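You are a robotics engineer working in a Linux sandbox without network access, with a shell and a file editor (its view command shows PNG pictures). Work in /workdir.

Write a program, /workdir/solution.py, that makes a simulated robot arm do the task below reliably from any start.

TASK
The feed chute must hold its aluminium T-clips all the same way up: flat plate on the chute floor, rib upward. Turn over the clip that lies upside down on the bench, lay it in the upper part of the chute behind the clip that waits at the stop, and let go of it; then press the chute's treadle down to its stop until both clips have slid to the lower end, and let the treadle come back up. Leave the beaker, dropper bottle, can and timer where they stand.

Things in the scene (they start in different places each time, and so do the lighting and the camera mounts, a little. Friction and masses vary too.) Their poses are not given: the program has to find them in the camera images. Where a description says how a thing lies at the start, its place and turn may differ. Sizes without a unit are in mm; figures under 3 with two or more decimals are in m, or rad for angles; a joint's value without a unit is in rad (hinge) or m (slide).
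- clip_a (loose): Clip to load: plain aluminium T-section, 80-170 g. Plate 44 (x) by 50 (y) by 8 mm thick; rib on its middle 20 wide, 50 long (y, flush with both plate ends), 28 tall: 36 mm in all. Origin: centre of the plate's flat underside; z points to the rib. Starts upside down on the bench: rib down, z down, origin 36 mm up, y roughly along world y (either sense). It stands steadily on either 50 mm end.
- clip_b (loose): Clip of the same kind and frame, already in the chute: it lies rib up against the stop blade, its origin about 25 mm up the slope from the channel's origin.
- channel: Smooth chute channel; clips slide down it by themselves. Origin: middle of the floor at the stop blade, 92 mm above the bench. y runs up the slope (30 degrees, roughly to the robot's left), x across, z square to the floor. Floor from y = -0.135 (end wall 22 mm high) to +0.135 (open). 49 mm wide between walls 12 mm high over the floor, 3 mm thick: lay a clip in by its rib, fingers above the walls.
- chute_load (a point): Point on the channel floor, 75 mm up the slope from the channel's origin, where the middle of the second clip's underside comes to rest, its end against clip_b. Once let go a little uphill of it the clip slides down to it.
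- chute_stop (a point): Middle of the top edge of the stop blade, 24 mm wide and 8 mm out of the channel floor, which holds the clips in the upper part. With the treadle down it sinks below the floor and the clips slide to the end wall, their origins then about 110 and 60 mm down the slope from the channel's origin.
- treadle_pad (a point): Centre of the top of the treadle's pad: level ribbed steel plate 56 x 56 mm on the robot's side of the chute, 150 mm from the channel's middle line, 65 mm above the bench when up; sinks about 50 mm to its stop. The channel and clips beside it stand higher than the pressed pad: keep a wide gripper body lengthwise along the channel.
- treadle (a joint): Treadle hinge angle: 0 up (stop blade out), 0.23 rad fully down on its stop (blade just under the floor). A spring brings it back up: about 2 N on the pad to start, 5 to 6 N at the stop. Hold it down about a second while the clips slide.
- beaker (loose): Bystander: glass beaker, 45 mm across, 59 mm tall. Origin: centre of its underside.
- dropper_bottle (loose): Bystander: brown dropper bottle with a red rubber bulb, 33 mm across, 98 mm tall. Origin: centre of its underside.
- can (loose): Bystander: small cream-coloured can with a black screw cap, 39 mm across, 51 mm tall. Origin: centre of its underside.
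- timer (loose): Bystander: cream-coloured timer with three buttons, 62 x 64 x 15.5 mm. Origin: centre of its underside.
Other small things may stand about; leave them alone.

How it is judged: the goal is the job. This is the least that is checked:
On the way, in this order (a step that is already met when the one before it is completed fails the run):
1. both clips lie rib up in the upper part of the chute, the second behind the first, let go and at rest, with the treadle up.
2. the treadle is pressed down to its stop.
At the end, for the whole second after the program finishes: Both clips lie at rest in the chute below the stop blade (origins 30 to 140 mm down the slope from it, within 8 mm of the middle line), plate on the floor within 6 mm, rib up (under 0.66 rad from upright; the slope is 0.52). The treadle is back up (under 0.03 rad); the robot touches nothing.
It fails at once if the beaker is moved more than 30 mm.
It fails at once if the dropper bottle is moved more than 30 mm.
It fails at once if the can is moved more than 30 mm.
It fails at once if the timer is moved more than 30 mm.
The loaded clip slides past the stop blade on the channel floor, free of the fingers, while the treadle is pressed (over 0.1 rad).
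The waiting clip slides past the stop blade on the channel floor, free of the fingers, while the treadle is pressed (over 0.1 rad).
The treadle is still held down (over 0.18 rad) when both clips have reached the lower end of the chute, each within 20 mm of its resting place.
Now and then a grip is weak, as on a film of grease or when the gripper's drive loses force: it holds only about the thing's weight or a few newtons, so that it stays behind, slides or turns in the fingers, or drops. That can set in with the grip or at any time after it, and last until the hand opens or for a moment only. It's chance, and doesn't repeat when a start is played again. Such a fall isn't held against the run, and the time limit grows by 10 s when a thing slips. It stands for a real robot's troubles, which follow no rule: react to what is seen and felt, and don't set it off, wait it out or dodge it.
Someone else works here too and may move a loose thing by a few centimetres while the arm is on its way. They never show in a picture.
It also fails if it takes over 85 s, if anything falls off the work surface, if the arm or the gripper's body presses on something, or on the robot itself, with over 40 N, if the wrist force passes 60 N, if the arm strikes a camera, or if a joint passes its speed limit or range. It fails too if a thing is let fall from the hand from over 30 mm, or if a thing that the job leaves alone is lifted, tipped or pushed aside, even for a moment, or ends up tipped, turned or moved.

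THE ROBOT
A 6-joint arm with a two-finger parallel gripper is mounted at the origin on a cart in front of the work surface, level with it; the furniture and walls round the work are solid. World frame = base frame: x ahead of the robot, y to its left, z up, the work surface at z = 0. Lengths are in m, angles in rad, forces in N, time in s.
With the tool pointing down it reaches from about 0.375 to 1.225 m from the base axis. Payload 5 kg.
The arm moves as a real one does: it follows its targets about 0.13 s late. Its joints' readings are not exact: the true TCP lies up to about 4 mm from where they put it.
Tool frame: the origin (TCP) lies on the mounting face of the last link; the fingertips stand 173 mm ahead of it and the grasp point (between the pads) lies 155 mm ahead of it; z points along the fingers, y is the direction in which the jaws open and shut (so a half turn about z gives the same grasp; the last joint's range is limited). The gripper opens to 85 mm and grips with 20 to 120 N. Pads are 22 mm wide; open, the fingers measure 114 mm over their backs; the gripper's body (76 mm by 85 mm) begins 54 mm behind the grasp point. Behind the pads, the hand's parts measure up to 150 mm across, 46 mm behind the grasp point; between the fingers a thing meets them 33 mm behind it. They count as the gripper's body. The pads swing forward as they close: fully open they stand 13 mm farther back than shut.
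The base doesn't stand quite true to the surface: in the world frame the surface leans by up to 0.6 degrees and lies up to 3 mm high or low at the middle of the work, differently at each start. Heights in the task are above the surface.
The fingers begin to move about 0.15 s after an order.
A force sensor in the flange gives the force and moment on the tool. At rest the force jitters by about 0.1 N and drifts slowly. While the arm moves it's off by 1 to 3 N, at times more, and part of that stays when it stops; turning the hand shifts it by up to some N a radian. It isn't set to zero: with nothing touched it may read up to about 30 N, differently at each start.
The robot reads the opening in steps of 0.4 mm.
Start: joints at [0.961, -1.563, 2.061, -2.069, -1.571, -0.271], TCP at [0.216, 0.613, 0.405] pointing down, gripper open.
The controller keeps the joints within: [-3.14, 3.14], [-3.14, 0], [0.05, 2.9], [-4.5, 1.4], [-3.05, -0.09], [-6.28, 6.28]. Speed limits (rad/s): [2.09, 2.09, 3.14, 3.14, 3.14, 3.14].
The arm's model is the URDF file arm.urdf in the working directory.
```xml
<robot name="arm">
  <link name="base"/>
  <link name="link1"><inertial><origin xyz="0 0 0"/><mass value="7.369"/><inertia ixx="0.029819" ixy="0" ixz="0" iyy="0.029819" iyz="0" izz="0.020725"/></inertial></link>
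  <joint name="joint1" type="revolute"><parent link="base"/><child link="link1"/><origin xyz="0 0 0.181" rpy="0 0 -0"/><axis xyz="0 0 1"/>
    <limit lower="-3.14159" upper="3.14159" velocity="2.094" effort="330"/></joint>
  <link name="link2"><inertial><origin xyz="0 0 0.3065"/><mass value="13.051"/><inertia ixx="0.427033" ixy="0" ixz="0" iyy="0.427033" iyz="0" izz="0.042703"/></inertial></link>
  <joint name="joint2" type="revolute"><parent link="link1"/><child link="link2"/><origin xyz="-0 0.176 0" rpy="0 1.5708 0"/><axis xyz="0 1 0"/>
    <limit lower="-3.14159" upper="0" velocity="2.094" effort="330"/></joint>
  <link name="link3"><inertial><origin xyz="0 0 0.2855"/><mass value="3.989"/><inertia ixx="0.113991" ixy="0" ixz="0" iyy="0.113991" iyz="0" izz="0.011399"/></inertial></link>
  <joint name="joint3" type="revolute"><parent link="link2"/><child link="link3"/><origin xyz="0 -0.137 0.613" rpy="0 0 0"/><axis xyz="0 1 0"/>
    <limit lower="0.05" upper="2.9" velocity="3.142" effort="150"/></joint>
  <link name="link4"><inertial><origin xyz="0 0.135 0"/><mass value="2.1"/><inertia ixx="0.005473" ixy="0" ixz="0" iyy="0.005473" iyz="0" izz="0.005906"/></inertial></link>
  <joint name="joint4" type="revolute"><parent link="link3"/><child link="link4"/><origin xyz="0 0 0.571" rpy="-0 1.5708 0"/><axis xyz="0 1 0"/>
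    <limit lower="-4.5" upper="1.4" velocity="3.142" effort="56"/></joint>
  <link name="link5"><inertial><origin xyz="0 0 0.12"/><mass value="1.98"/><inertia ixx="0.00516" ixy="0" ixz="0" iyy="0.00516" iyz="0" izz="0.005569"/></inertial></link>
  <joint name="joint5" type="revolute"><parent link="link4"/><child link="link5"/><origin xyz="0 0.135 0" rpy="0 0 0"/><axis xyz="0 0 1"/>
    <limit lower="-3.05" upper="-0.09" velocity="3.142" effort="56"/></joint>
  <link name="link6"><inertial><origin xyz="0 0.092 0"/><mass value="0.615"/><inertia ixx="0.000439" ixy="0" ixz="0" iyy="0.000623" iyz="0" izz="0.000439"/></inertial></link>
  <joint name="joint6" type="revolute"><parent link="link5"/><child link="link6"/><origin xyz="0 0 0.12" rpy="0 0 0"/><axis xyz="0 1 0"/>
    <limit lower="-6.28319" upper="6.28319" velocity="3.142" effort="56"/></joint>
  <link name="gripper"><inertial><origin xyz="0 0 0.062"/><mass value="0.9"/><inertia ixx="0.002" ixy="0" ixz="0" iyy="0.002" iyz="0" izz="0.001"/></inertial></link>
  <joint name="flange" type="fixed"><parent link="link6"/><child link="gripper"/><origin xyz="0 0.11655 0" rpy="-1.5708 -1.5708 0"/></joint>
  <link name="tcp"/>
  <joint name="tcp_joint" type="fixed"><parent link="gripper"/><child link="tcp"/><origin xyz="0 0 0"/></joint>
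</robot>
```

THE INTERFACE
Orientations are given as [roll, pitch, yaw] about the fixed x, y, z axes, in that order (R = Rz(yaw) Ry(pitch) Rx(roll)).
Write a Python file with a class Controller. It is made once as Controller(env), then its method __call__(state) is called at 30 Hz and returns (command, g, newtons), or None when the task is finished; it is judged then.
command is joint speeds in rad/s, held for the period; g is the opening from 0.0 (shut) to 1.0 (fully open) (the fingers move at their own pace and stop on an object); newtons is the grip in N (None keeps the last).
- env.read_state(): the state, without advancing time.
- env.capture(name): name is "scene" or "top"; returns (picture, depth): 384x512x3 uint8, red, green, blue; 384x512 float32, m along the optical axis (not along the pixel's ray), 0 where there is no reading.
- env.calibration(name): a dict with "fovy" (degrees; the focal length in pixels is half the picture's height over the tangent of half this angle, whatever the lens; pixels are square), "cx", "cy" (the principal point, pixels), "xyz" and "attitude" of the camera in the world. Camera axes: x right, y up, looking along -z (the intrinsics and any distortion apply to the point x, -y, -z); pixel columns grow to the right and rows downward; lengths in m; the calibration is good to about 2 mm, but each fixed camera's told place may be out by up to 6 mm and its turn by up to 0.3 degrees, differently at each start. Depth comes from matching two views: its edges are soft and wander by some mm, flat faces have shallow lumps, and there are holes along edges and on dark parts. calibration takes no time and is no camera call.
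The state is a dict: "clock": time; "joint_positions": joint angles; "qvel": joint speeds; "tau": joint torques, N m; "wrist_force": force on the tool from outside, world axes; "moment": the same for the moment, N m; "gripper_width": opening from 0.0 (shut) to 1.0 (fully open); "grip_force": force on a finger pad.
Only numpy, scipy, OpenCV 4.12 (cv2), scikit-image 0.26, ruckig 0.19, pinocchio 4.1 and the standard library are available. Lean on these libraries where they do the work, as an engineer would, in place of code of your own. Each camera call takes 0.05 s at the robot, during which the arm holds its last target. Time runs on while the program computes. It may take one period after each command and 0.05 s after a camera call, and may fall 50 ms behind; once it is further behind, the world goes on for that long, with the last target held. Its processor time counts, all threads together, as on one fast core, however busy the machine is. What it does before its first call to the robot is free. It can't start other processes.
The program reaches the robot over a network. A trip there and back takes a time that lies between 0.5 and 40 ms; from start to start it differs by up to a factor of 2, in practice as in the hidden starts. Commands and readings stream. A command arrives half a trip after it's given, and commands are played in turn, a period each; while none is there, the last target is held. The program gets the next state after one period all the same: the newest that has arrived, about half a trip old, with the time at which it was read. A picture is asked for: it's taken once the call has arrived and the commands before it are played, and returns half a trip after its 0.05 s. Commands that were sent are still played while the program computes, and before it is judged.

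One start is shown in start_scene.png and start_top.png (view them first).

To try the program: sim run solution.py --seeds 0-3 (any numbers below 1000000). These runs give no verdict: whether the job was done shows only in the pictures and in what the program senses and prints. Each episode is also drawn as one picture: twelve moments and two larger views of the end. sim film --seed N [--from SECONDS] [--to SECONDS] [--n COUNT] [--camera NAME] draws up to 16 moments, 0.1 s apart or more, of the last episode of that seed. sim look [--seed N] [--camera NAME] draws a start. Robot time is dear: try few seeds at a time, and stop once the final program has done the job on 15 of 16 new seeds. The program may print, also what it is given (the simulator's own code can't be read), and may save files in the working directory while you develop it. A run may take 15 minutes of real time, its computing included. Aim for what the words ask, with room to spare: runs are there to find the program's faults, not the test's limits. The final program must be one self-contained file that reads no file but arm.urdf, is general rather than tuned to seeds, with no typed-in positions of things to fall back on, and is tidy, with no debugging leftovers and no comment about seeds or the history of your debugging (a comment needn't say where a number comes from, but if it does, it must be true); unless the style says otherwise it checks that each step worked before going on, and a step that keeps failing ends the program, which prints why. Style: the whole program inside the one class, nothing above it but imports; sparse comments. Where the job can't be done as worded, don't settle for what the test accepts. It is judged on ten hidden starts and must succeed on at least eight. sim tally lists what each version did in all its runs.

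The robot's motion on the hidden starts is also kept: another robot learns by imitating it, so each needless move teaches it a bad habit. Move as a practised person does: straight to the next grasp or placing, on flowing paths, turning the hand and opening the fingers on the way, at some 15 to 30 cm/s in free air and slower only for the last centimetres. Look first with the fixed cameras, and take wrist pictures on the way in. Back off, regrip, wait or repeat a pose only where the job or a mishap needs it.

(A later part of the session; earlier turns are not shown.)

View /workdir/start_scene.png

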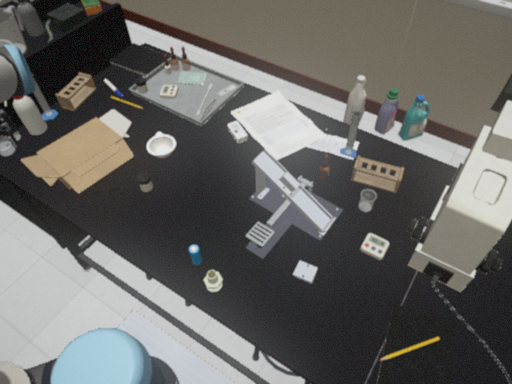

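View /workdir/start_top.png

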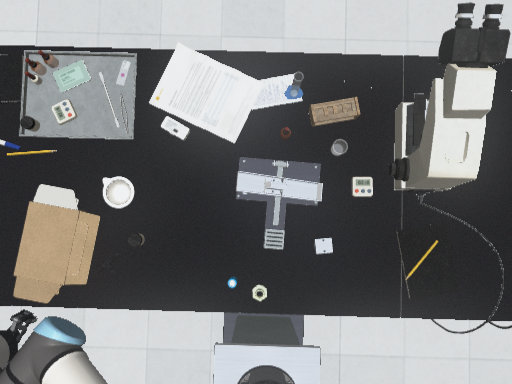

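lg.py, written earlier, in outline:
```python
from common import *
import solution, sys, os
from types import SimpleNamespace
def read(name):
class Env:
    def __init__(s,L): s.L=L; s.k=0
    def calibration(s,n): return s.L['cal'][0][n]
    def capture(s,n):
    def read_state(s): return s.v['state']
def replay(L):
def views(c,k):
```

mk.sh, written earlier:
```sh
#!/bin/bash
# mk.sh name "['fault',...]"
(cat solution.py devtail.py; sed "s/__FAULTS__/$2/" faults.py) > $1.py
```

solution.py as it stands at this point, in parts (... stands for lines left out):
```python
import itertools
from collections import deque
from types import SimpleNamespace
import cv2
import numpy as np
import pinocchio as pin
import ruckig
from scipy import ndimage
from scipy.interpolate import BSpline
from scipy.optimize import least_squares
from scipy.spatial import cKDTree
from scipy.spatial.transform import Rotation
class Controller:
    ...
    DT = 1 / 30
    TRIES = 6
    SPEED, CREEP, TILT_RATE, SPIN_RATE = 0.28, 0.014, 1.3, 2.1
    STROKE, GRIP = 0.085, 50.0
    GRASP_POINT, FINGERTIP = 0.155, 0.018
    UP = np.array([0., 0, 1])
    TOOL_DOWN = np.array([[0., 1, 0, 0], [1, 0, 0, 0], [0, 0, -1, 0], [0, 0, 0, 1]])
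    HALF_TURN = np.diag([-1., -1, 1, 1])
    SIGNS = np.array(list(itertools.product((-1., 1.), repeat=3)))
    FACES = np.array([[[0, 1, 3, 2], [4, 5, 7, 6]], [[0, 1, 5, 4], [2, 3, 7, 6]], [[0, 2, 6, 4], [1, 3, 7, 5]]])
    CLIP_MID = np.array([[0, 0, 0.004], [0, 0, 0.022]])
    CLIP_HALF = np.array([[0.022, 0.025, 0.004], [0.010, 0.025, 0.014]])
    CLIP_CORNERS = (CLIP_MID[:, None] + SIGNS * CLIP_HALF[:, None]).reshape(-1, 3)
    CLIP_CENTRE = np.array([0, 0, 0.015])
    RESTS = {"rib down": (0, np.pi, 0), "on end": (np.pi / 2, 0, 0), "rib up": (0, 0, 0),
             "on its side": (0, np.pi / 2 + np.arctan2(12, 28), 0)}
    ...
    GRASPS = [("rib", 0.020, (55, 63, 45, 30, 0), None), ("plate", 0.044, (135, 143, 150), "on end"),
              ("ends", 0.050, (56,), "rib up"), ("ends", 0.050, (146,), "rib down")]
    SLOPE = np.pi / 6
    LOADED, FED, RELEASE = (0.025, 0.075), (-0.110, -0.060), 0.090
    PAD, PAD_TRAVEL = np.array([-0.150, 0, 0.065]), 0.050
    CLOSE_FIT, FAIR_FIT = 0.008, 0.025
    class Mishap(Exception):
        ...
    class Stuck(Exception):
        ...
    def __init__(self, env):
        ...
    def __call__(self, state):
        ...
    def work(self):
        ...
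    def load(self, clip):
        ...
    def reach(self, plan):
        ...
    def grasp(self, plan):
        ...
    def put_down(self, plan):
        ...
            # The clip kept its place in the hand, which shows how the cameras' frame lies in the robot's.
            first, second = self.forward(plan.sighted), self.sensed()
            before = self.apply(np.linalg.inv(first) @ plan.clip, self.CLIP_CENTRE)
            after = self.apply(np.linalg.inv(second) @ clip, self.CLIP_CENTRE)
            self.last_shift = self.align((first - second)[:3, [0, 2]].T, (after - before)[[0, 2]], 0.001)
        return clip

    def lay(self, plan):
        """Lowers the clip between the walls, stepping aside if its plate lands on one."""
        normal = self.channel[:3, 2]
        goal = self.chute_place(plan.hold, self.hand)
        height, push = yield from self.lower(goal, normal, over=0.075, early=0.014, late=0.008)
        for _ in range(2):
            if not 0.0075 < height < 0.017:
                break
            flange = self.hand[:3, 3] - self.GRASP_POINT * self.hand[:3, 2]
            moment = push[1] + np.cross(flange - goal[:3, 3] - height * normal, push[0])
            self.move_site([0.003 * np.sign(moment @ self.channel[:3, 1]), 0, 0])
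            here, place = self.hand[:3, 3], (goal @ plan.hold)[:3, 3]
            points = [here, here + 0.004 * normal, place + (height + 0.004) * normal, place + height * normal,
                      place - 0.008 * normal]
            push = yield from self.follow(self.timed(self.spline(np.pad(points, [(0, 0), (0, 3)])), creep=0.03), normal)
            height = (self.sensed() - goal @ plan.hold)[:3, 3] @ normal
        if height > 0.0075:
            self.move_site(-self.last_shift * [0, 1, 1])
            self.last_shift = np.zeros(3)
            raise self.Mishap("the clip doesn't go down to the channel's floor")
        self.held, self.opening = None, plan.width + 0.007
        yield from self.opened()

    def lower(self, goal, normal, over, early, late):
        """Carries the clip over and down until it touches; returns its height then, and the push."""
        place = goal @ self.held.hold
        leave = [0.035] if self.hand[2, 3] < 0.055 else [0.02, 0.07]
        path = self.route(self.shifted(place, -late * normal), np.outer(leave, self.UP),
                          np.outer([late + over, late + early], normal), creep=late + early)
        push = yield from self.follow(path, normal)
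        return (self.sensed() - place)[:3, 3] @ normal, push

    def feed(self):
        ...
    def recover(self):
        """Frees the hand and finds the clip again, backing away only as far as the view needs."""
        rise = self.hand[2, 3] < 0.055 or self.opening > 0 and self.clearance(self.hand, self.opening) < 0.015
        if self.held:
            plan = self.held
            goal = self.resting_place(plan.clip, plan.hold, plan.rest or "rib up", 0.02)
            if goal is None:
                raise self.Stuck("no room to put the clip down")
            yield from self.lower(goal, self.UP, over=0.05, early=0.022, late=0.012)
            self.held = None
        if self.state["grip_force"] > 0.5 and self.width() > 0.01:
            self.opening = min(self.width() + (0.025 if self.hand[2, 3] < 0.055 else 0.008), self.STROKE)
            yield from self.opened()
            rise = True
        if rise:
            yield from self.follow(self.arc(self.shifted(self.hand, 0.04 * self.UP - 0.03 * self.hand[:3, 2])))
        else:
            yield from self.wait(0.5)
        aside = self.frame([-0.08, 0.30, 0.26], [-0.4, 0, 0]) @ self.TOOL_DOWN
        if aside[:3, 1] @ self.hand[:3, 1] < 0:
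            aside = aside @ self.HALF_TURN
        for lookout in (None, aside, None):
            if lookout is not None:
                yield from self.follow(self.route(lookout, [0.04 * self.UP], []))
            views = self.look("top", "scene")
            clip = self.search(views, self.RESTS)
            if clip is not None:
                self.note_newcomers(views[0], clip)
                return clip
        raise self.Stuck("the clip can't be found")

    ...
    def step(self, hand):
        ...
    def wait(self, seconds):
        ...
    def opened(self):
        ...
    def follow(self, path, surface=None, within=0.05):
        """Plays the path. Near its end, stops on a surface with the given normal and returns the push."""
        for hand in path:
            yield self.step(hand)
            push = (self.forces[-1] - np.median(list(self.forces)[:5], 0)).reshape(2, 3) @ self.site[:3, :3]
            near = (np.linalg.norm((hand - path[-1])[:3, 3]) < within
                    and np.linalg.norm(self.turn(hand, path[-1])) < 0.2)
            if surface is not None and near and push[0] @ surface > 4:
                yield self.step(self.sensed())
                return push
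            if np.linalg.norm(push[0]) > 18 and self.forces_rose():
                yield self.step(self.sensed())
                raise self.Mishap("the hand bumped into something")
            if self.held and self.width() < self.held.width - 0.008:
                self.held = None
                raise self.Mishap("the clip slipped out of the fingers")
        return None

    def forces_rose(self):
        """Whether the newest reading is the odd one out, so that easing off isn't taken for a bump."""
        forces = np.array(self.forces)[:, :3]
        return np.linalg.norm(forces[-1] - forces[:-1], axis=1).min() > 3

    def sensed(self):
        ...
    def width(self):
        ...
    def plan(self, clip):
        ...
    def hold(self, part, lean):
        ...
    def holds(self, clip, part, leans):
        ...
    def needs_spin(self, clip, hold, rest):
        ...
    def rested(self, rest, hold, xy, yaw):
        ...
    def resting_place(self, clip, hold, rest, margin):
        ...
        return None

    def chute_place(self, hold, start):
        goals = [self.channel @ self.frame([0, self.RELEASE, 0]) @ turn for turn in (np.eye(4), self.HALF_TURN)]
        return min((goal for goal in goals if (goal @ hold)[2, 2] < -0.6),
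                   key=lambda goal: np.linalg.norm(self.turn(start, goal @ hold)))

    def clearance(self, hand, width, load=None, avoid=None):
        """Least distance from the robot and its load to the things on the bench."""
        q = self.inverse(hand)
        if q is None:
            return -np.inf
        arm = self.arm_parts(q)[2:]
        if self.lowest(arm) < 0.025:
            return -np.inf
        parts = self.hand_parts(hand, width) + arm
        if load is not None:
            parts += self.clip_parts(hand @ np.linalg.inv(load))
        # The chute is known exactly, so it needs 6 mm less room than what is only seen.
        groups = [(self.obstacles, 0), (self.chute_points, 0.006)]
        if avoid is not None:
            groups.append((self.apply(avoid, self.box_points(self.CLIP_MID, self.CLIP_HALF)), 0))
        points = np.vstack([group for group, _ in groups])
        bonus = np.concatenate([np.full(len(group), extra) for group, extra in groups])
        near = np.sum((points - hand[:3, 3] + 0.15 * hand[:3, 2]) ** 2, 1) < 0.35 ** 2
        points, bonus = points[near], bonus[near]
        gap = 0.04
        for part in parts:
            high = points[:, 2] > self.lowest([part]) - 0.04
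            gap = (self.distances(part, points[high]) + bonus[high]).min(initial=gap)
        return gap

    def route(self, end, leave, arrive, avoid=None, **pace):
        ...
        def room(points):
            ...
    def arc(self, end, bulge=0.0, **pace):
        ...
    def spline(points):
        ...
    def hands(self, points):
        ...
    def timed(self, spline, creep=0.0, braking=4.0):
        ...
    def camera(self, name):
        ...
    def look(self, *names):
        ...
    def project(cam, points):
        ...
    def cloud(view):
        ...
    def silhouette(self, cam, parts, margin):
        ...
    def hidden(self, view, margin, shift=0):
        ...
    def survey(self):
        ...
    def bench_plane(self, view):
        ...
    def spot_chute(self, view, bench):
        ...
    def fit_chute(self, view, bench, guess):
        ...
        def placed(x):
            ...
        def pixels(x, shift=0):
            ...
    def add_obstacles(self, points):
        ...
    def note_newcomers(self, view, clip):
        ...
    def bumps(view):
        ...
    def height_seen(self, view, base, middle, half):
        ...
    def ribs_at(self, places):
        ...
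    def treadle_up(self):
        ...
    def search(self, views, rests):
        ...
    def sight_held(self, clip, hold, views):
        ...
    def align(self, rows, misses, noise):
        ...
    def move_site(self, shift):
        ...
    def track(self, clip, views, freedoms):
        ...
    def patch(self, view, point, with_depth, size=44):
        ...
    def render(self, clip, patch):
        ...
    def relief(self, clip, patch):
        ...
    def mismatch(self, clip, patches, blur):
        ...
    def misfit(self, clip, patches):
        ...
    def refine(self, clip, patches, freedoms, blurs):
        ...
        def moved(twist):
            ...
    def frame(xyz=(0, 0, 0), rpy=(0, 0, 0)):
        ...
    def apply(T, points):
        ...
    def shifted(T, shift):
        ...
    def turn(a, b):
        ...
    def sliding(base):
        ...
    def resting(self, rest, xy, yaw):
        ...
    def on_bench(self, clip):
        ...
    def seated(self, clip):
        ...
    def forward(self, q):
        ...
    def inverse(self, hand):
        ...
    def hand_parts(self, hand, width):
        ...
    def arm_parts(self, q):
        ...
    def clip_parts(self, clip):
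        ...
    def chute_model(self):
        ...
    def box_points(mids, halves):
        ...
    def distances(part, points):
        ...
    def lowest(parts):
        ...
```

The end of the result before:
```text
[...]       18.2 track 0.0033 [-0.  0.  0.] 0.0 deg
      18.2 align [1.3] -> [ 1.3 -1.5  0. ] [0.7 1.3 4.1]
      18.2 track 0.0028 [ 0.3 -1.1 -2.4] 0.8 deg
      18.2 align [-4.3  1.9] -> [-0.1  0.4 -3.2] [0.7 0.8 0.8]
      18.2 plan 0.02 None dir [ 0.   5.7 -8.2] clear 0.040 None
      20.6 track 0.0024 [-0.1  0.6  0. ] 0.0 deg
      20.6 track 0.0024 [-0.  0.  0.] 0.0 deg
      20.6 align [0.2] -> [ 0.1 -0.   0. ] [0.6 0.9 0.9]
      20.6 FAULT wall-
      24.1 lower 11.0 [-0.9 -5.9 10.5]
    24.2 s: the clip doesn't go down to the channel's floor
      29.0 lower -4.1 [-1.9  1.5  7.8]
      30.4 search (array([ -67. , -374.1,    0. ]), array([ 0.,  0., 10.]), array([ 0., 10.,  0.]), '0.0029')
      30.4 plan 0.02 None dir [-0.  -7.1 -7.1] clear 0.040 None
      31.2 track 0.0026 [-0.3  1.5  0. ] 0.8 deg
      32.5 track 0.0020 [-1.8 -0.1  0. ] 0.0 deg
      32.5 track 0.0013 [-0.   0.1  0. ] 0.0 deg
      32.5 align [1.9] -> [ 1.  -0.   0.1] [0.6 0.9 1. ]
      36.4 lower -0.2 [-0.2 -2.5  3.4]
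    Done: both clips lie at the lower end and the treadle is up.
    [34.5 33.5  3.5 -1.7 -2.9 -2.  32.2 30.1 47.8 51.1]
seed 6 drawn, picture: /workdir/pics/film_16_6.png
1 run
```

```bash
cd /workdir; cat > t5.py <<'E'
from lg import *
np.set_printoptions(precision=1)
for name in sorted(glob.glob('data/r_*'))[-7:]:
    L=read(name); c=solution.Controller(Env(L)); T=L['tick']; F=np.array([np.r_[k['wrist_force'],k['moment']] for k in T]); last=-99
    for i in range(12,len(T)):
        c.site=T[i]['site']; h=c.forward(T[i]['joint_positions']); loc=(np.linalg.inv(c.channel)@h)[:3,3]
        if abs(loc[0])>.012 or not .02<loc[2]<.06 or abs(loc[1]-.1)>.03 or T[i]['opening']>0 and i-last>3: continue
        push=(F[i]-np.median(F[i-11:i-6],0)).reshape(2,3)@c.site[:3,:3]; n=c.channel[:3,2]
        if push[0]@n>4 and i-last>8: last=i
        if i-last<3:
            H=c.hold('rib',np.radians(55)); p=h[:3,3]-H[2,3]*n; fl=h[:3,3]-.155*h[:3,2]
            m=push[1]+np.cross(fl-p,push[0]); print(name[-10:],'%.2f'%T[i]['clock'],'h %.1f'%((loc[2]-H[2,3])*1e3),push[0]@c.channel[:3,:3],'lever %.1f'%(-1e3*(m@c.channel[:3,1])/(push[0]@n)), 'M',push[1]@c.channel[:3,:3]*10)
E
python3 t5.py
```

```text
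929005.pkl 13.65 h -0.4 [-5.6  0.5 16.6] lever -25.2 M [-36.3  11.3 -12.2]
929005.pkl 13.68 h -0.4 [-11.    1.7  25.5] lever -27.1 M [-53.9  20.7 -24.4]
929005.pkl 13.72 h -0.4 [-8.3  0.2 19.1] lever -29.1 M [-40.7  16.  -18.4]
208327.pkl 14.39 h 2.0 [-0.2 -1.5  5.6] lever -16.1 M [-14.2   1.2  -0.8]
208327.pkl 14.43 h 1.9 [-1.2 -0.7 11.9] lever -23.8 M [-25.7   4.3  -4.2]
208327.pkl 14.46 h 1.9 [-1.1 -0.2  9.5] lever -23.0 M [-19.4   3.5  -3.3]
789095.pkl 14.24 h -0.0 [-1.5  0.1  6.6] lever 4.7 M [-15.6   1.6  -2.8]
789095.pkl 14.28 h -0.1 [-1.9 -0.3 14.4] lever -5.6 M [-32.3   3.2  -4.2]
789095.pkl 14.31 h -0.1 [-0.8 -0.6  9.5] lever -8.9 M [-22.    1.8  -2.2]
505238.pkl 14.49 h 0.1 [ 0.4 -0.4  7.9] lever -16.0 M [-17.9   0.8   0.7]
505238.pkl 14.53 h 0.0 [-1.9 -0.  14.6] lever -19.0 M [-31.9   5.1  -4.1]
505238.pkl 14.56 h 0.1 [-1.3 -0.2 10.6] lever -20.2 M [-22.8   3.8  -2.7]
637547.pkl 15.67 h 6.0 [ 0.9 -0.5  4.4] lever -16.1 M [-10.6  -0.4   1.7]
637547.pkl 15.70 h 5.8 [-0.7 -0.5  8.6] lever -20.7 M [-21.8   2.6  -1.4]
637547.pkl 15.73 h 5.9 [-2.1 -1.   7. ] lever -43.9 M [-17.9   5.7  -5.4]
805929.pkl 13.64 h 10.2 [-1.3  0.1  4.6] lever 19.5 M [-11.4   0.7  -2.2]
805929.pkl 13.68 h 10.0 [-1.5 -0.  10.5] lever 12.2 M [-24.4   0.6  -3. ]
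805929.pkl 13.71 h 10.1 [-0.8 -0.4  7.5] lever 13.3 M [-18.   -0.   -1.6]
805929.pkl 15.81 h -2.0 [-2.1 -0.3 11.3] lever 11.9 M [-24.7   1.3  -3.7]
805929.pkl 15.84 h -2.0 [-2.6 -0.4 14.5] lever 11.2 M [-32.2   1.6  -4.4]
805929.pkl 15.88 h -2.0 [-1.3 -0.6 10.5] lever 6.8 M [-23.5   0.9  -2.8]
455701.pkl 24.02 h 11.8 [-0.9  0.2 12.1] lever -34.7 M [-28.    5.3  -3.4]
455701.pkl 24.05 h 11.6 [-1.6 -0.3 17.5] lever -32.5 M [-39.9   7.7  -5. ]
455701.pkl 24.08 h 11.7 [-1.3 -0.5 14.4] lever -31.5 M [-32.8   6.1  -3.9]
455701.pkl 36.37 h 1.4 [-0.2 -0.4  4.2] lever -26.0 M [-7.2  1.3 -1.2]
455701.pkl 36.40 h 1.0 [ 0.2 -0.   3.4] lever -37.4 M [-6.2  1.  -0.6]
455701.pkl 36.43 h 0.9 [0.4 0.1 3.3] lever -29.3 M [-5.6  0.4 -0.3]
```

```bash
cd /workdir; python3 - <<'E'
s=open('solution.py').read()
a=s.index("    def lay("); b=s.index("    def lower(")
s=s[:a]+'''    def lay(self, plan):
        """Lowers the clip between the walls, stepping aside if its plate lands on one."""
        normal, along = self.channel[:3, 2], self.channel[:3, 1]
        goal = self.chute_place(plan.hold, self.hand)
        place = (goal @ plan.hold)[:3, 3]
        height, push = yield from self.lower(goal, normal, over=0.075, early=0.014, late=0.008)
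        for _ in range(3):
            if push is None or not 0.007 < height < 0.017:
                break
            flange = self.hand[:3, 3] - self.GRASP_POINT * self.hand[:3, 2]
            moment = push[1] + np.cross(flange - goal[:3, 3] - height * normal, push[0])
            self.move_site([0.003 * np.sign(moment @ along), 0, 0])
            points = [self.hand[:3, 3] + lift * normal for lift in (0, 0.004)]
            points += [place + lift * normal for lift in (height + 0.005, height + 0.002, -0.008)]
            path = self.timed(self.spline(np.pad(points, [(0, 0), (0, 3)])), creep=0.024)
            apex = np.argmax(path[:, :3, 3] @ normal) + 4
            yield from self.follow(path[:apex])
            push = yield from self.follow(path[apex:], normal)
            height = (self.sensed()[:3, 3] - place) @ normal
        if height > 0.007:
            self.move_site(-self.last_shift * [0, 1, 1])
            self.last_shift = np.zeros(3)
            raise self.Mishap("the clip doesn't go down to the channel's floor")
        self.held, self.opening = None, plan.width + 0.007
        yield from self.opened()

'''+s[b:]
s=s.replace('''            push = (self.forces[-1] - np.median(list(self.forces)[:5], 0)).reshape(2, 3) @ self.site[:3, :3]
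''','''            push = self.push()
''').replace('''                yield self.step(self.sensed())
                return push
''','''                yield self.step(self.sensed())
                return max(push, self.push(), key=lambda felt: felt[0] @ surface)
''').replace('''    def forces_rose(self):''','''    def push(self):
        """The force and the moment that came on in the last third of a second, in site axes."""
        return (self.forces[-1] - np.median(list(self.forces)[:5], 0)).reshape(2, 3) @ self.site[:3, :3]

    def forces_rose(self):''')
a=s.index("        aside = self.frame([-0.08"); b=s.index("    # Moving")
s=s[:a]+'''        for lookout in self.lookouts():
            if lookout is not self.hand:
                yield from self.follow(self.route(lookout, [], []))
            views = self.look("top", "scene")
            clip = self.search(views, self.RESTS)
            if clip is not None:
                self.note_newcomers(views[0], clip)
                return clip
        raise self.Stuck("the clip can't be found")

'''+s[b:]
s=s.replace('''    def clearance(self, hand''','''    def lookouts(self):
        """Hand poses that leave ever more of the bench in sight, the present one first."""
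        top, start = self.cameras["top"], self.hand
        below = np.c_[start[:2, 3] + 0.04 * self.SIGNS[:4, 1:], np.full(4, min(start[2, 3], 0.03))]
        u, v = np.clip(self.project(top, below), 0, [511, 383]).astype(int).T
        yield start
        for step, way in itertools.product((0.06, 0.12, 0.18), ([0, 1, 0.4], [0, -1, 0.4], [-1, 0, 0.4])):
            hand = self.shifted(start, step * np.array(way))
            if self.clearance(hand, self.width()) > 0.03:
                parts = self.hand_parts(hand, self.width()) + self.arm_parts(self.inverse(hand))
                if not self.silhouette(top, parts, 0.005)[v, u].any():
                    yield hand
                    break
        for side in (1, -1):
            hand = self.frame([-0.1, 0.3 * side, 0.26], [-0.2 * (1 + side), 0, 0]) @ self.TOOL_DOWN
            hand = hand if hand[:3, 1] @ self.hand[:3, 1] > 0 else hand @ self.HALF_TURN
            if self.clearance(hand, self.width()) > 0.03:
                yield hand

    def clearance(self, hand''')
open('solution.py','w').write(s)
E
./mk.sh devA "['drop','wall-']"; ./mk.sh devB "['turn1','turn2']"; ./mk.sh devC "['side','low']";  sim run devA.py --seeds 7; sim run devB.py --seeds 8; sim run devC.py --seeds 9
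```

```text
seed 7: ran (30.65 s, 1.07 s of it while the program computed)
  peaks (forces smoothed over 0.04 s; joint_speed as a share of its limit): {'wrist_N': 15.78, 'joint_speed': 0.55}
  printed:
    data/r_1799219954038566860.pkl
      0.1 search (array([   6.3, -503.3,   36. ]), array([  0.,  -0., -10.]), array([2.4, 9.7, 0. ]), '0.0052')
      0.1 plan 0.044 on end dir [ 1.7  6.9 -7.1] clear 0.018 [  0.  15. -11.]
      4.2 track 0.0049 [-1.   0.6  0. ] 0.4 deg
      5.6 track 0.0030 [-0.9  1.4  0. ] 0.0 deg
      5.6 track 0.0027 [-0.1 -0.   0. ] 0.0 deg
      5.6 align [1.5] -> [ 1.5 -0.4  0. ] [1.2 3.9 4. ]
      5.6 FAULT drop
    7.0 s: the clip slipped out of the fingers
      7.6 search (array([   1.8, -533.9,   35. ]), array([ 3.9, -0.2, -9.2]), array([1.1, 9.9, 0.3]), '0.0069')
      7.6 plan 0.044 on end dir [ 3.8  5.8 -7.2] clear 0.040 [  0.  65. -10.]
      13.4 lower 3.5 [-2.9  0.8 12.6]
      13.5 track 0.0590 [-7.9  1.9  0. ] 0.0 deg
      13.5 track 0.0556 [-0.4  0.9  0. ] 0.0 deg
    13.5 s: the clip sits askew in the fingers
      14.7 search (array([   3.1, -468.7,   25. ]), array([-4. , -9.2,  0. ]), array([ 0.,  0., 10.]), '0.0049')
      14.7 plan 0.02 None dir [ 2.3  5.3 -8.2] clear 0.040 None
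      16.5 track 0.0028 [-0.8  0.7  0. ] 0.5 deg
      17.8 track 0.0022 [ 0.1 -0.   0. ] 0.0 deg
      17.8 track 0.0020 [-0.1 -0.1  0. ] 0.0 deg
      17.8 align [0.1] -> [-0.  -0.2  0. ] [1.2 3.1 4. ]
      17.8 FAULT wall-
      21.3 lower 13.4 [-2.2 -9.8 16. ]
    Done: both clips lie at the lower end and the treadle is up.
    [28.4 35.   0.6  1.1 -1.3 -1.8 32.  36.1 54.3 54.2]
seed 7 drawn, picture: /workdir/pics/film_17_7.png
1 run
seed 8: ran (59.93 s, 1.48 s of it while the program computed)
  peaks (forces smoothed over 0.04 s; joint_speed as a share of its limit): {'wrist_N': 28.76, 'joint_speed': 0.77}; upsets: ['clip_a was moved 16 mm at 3.4 s']
  printed:
    data/r_1799220104371048383.pkl
      0.1 search (array([-266.9, -467.3,   36. ]), array([ -0.,   0., -10.]), array([-5.7, -8.2,  0. ]), '0.0034')
      0.1 plan 0.044 on end dir [ 4.1  5.8 -7.1] clear 0.040 [ 25.  40. -11.]
      4.2 track 0.0028 [ 9.7 10.8  0. ] 0.1 deg
      4.2 plan 0.044 on end dir [ 4.1  5.8 -7.1] clear 0.040 [  0.  15. -11.]
      5.7 track 0.0021 [ 2.  -1.2  0. ] 0.0 deg
      5.7 track 0.0024 [0.  0.1 0. ] 0.0 deg
      5.7 align [-2.1] -> [-1.7  1.2 -0. ] [2.4 3.3 4. ]
      5.7 FAULT turn1
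      7.4 lower 12.1 [-2.8  5.3 30.7]
      7.6 track inf [-3.3 -6.5  0. ] 0.0 deg
      7.6 track inf [0.  0.2 0. ] 0.0 deg
    7.6 s: the clip wasn't seen to rest on end
      8.9 search None
      10.2 search (array([-259.2, -430.3,   25. ]), array([ -0., -10.,   0.]), array([ 0.,  0., 10.]), '0.0040')
      10.2 plan 0.02 None dir [ 0.   5.7 -8.2] clear 0.040 None
      11.8 track 0.0019 [-0.7 -0.8  0. ] 0.5 deg
      13.1 track 0.0031 [-1.   0.7  0. ] 0.0 deg
      13.1 track 0.0019 [-0.4 -0.1  0. ] 0.0 deg
      13.1 align [1.4] -> [ 1.3  1.8 -0. ] [0.7 1.5 4. ]
      13.1 FAULT turn2
      16.7 lower 11.2 [-0.9 -4.3  9.3]
    18.9 s: the hand bumped into something
      22.9 lower 12.5 [-2.1  4.3 20.2]
      24.3 search None
      25.7 search (array([-253.3, -411.1,    0. ]), array([ 0.,  0., 10.]), array([ 0.1, 10. ,  0. ]), '0.0037')
      25.7 plan 0.02 None dir [-0.1 -7.1 -7.1] clear 0.040 None
      26.8 track 0.0043 [-0.4 -0.8  0. ] 0.0 deg
      28.1 track 0.0268 [ 5.9 -1.7  0. ] 0.0 deg
      28.1 track 0.0023 [0.6 0.5 0. ] 0.0 deg
      28.1 align [-6.5] -> [0. 0. 0.] [0.7 1.5 4. ]
      31.6 lower 10.7 [-1.4 -6.3 10.4]
    34.5 s: the clip doesn't go down to the channel's floor
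      39.5 lower -0.2 [-2.1  5.4 25.9]
      40.9 search (array([-257.7, -412.4,   23.4]), array([ 9.2,  0.1, -3.9]), array([-0.1, 10. ,  0. ]), '0.0118')
      40.9 plan 0.05 rib up dir [-8.4 -0.1 -5.4] clear 0.040 [  0.    0.  -23.4]
      43.0 track 0.0060 [0.5 0.1 0. ] 1.3 deg
      44.2 track 0.0056 [-0.7 -0.7  0. ] 0.0 deg
      44.2 track 0.0058 [ 0.  -0.2  0. ] 0.0 deg
      44.2 align [-0.8] -> [0.1 0.7 0. ] [0.8 0.7 4.1]
      47.0 lower 2.8 [-7.9  2.  34.8]
      47.2 track 0.0135 [ 6.2 -1.4  0. ] 0.0 deg
      47.2 track 0.0125 [0.2 0.1 0. ] 0.0 deg
      47.2 align [-5.2] -> [-0.2  0.2  0. ] [0.9 0.8 4.1]
    47.2 s: the clip sits askew in the fingers
      48.4 search (array([-239.8, -401.1,   23.4]), array([-6.5, -6.5, -3.9]), array([ 7.1, -7.1,  0. ]), '0.0028')
      48.4 plan 0.05 rib up dir [ 5.9  5.9 -5.4] clear 0.040 [  0.    0.  -23.4]
      49.1 track 0.0017 [-0.5 -0.7  0. ] 0.9 deg
      50.4 track 0.0018 [ 3.8 -2.5  0. ] 0.0 deg
      50.4 track 0.0014 [0.1 0.1 0. ] 0.0 deg
      50.4 align [-4.4] -> [0. 0. 0.] [0.9 0.8 4.1]
      53.7 lower -3.7 [-3.8  5.8 30.4]
      53.8 track 0.0056 [ 2.9 -2.   0. ] 0.0 deg
      53.8 track 0.0050 [0.1 0.2 0. ] 0.0 deg
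      53.8 align [-3.1] -> [-1.5  1.2 -0. ] [0.8 0.8 4.1]
      53.8 track 0.0020 [-0.   0.8  3.1] 0.9 deg
      53.8 align [-2.3 -2.3] -> [-0.7 -0.7 -1.4] [0.7 0.7 0.7]
      53.8 plan 0.02 None dir [  0.   0. -10.] clear 0.040 None
      55.6 track inf [-0.   0.2  0. ] 0.9 deg
      55.6 search None
    55.6 s: the clip is no longer where it was
      56.2 search None
      57.5 search (array([-236.2, -402.6,    0. ]), array([ 0.,  0., 10.]), array([-7.1,  7.1,  0. ]), '0.0019')
      57.5 plan 0.02 None dir [  0.   0. -10.] clear 0.040 None
      58.6 track inf [ 0.4 -0.2  0. ] 1.4 deg
      58.6 search None
    58.6 s: the clip is no longer where it was
    Stopped: the clip could not be loaded.
    []
seed 8 drawn, picture: /workdir/pics/film_18_8.png
1 run
seed 9: ran (5.48 s, 0.33 s of it while the program computed)
  peaks (forces smoothed over 0.04 s; joint_speed as a share of its limit): {'wrist_N': 1.81, 'joint_speed': 0.36}; upsets: ['clip_a was moved 22 mm at 3.5 s']
  printed:
    data/r_1799220378936460685.pkl
      0.1 search (array([-110.6, -456.8,   36. ]), array([ -0.,   0., -10.]), array([-7.3, -6.8,  0. ]), '0.0039')
      0.1 FAULT side
      4.1 track 0.0402 [-19.8  -6.6   0. ] 18.1 deg
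      4.1 search (array([-118.9, -479.2,   23.4]), array([-6.2,  6.8, -3.9]), array([-7.4, -6.8,  0. ]), '0.0044')
    Stopped: no way to take the clip without touching something else.
    []
seed 9 drawn, picture: /workdir/pics/film_19_9.png
1 run
```

View /workdir/pics/film_17_7.png

View /workdir/pics/film_18_8.png

View /workdir/pics/film_19_9.png

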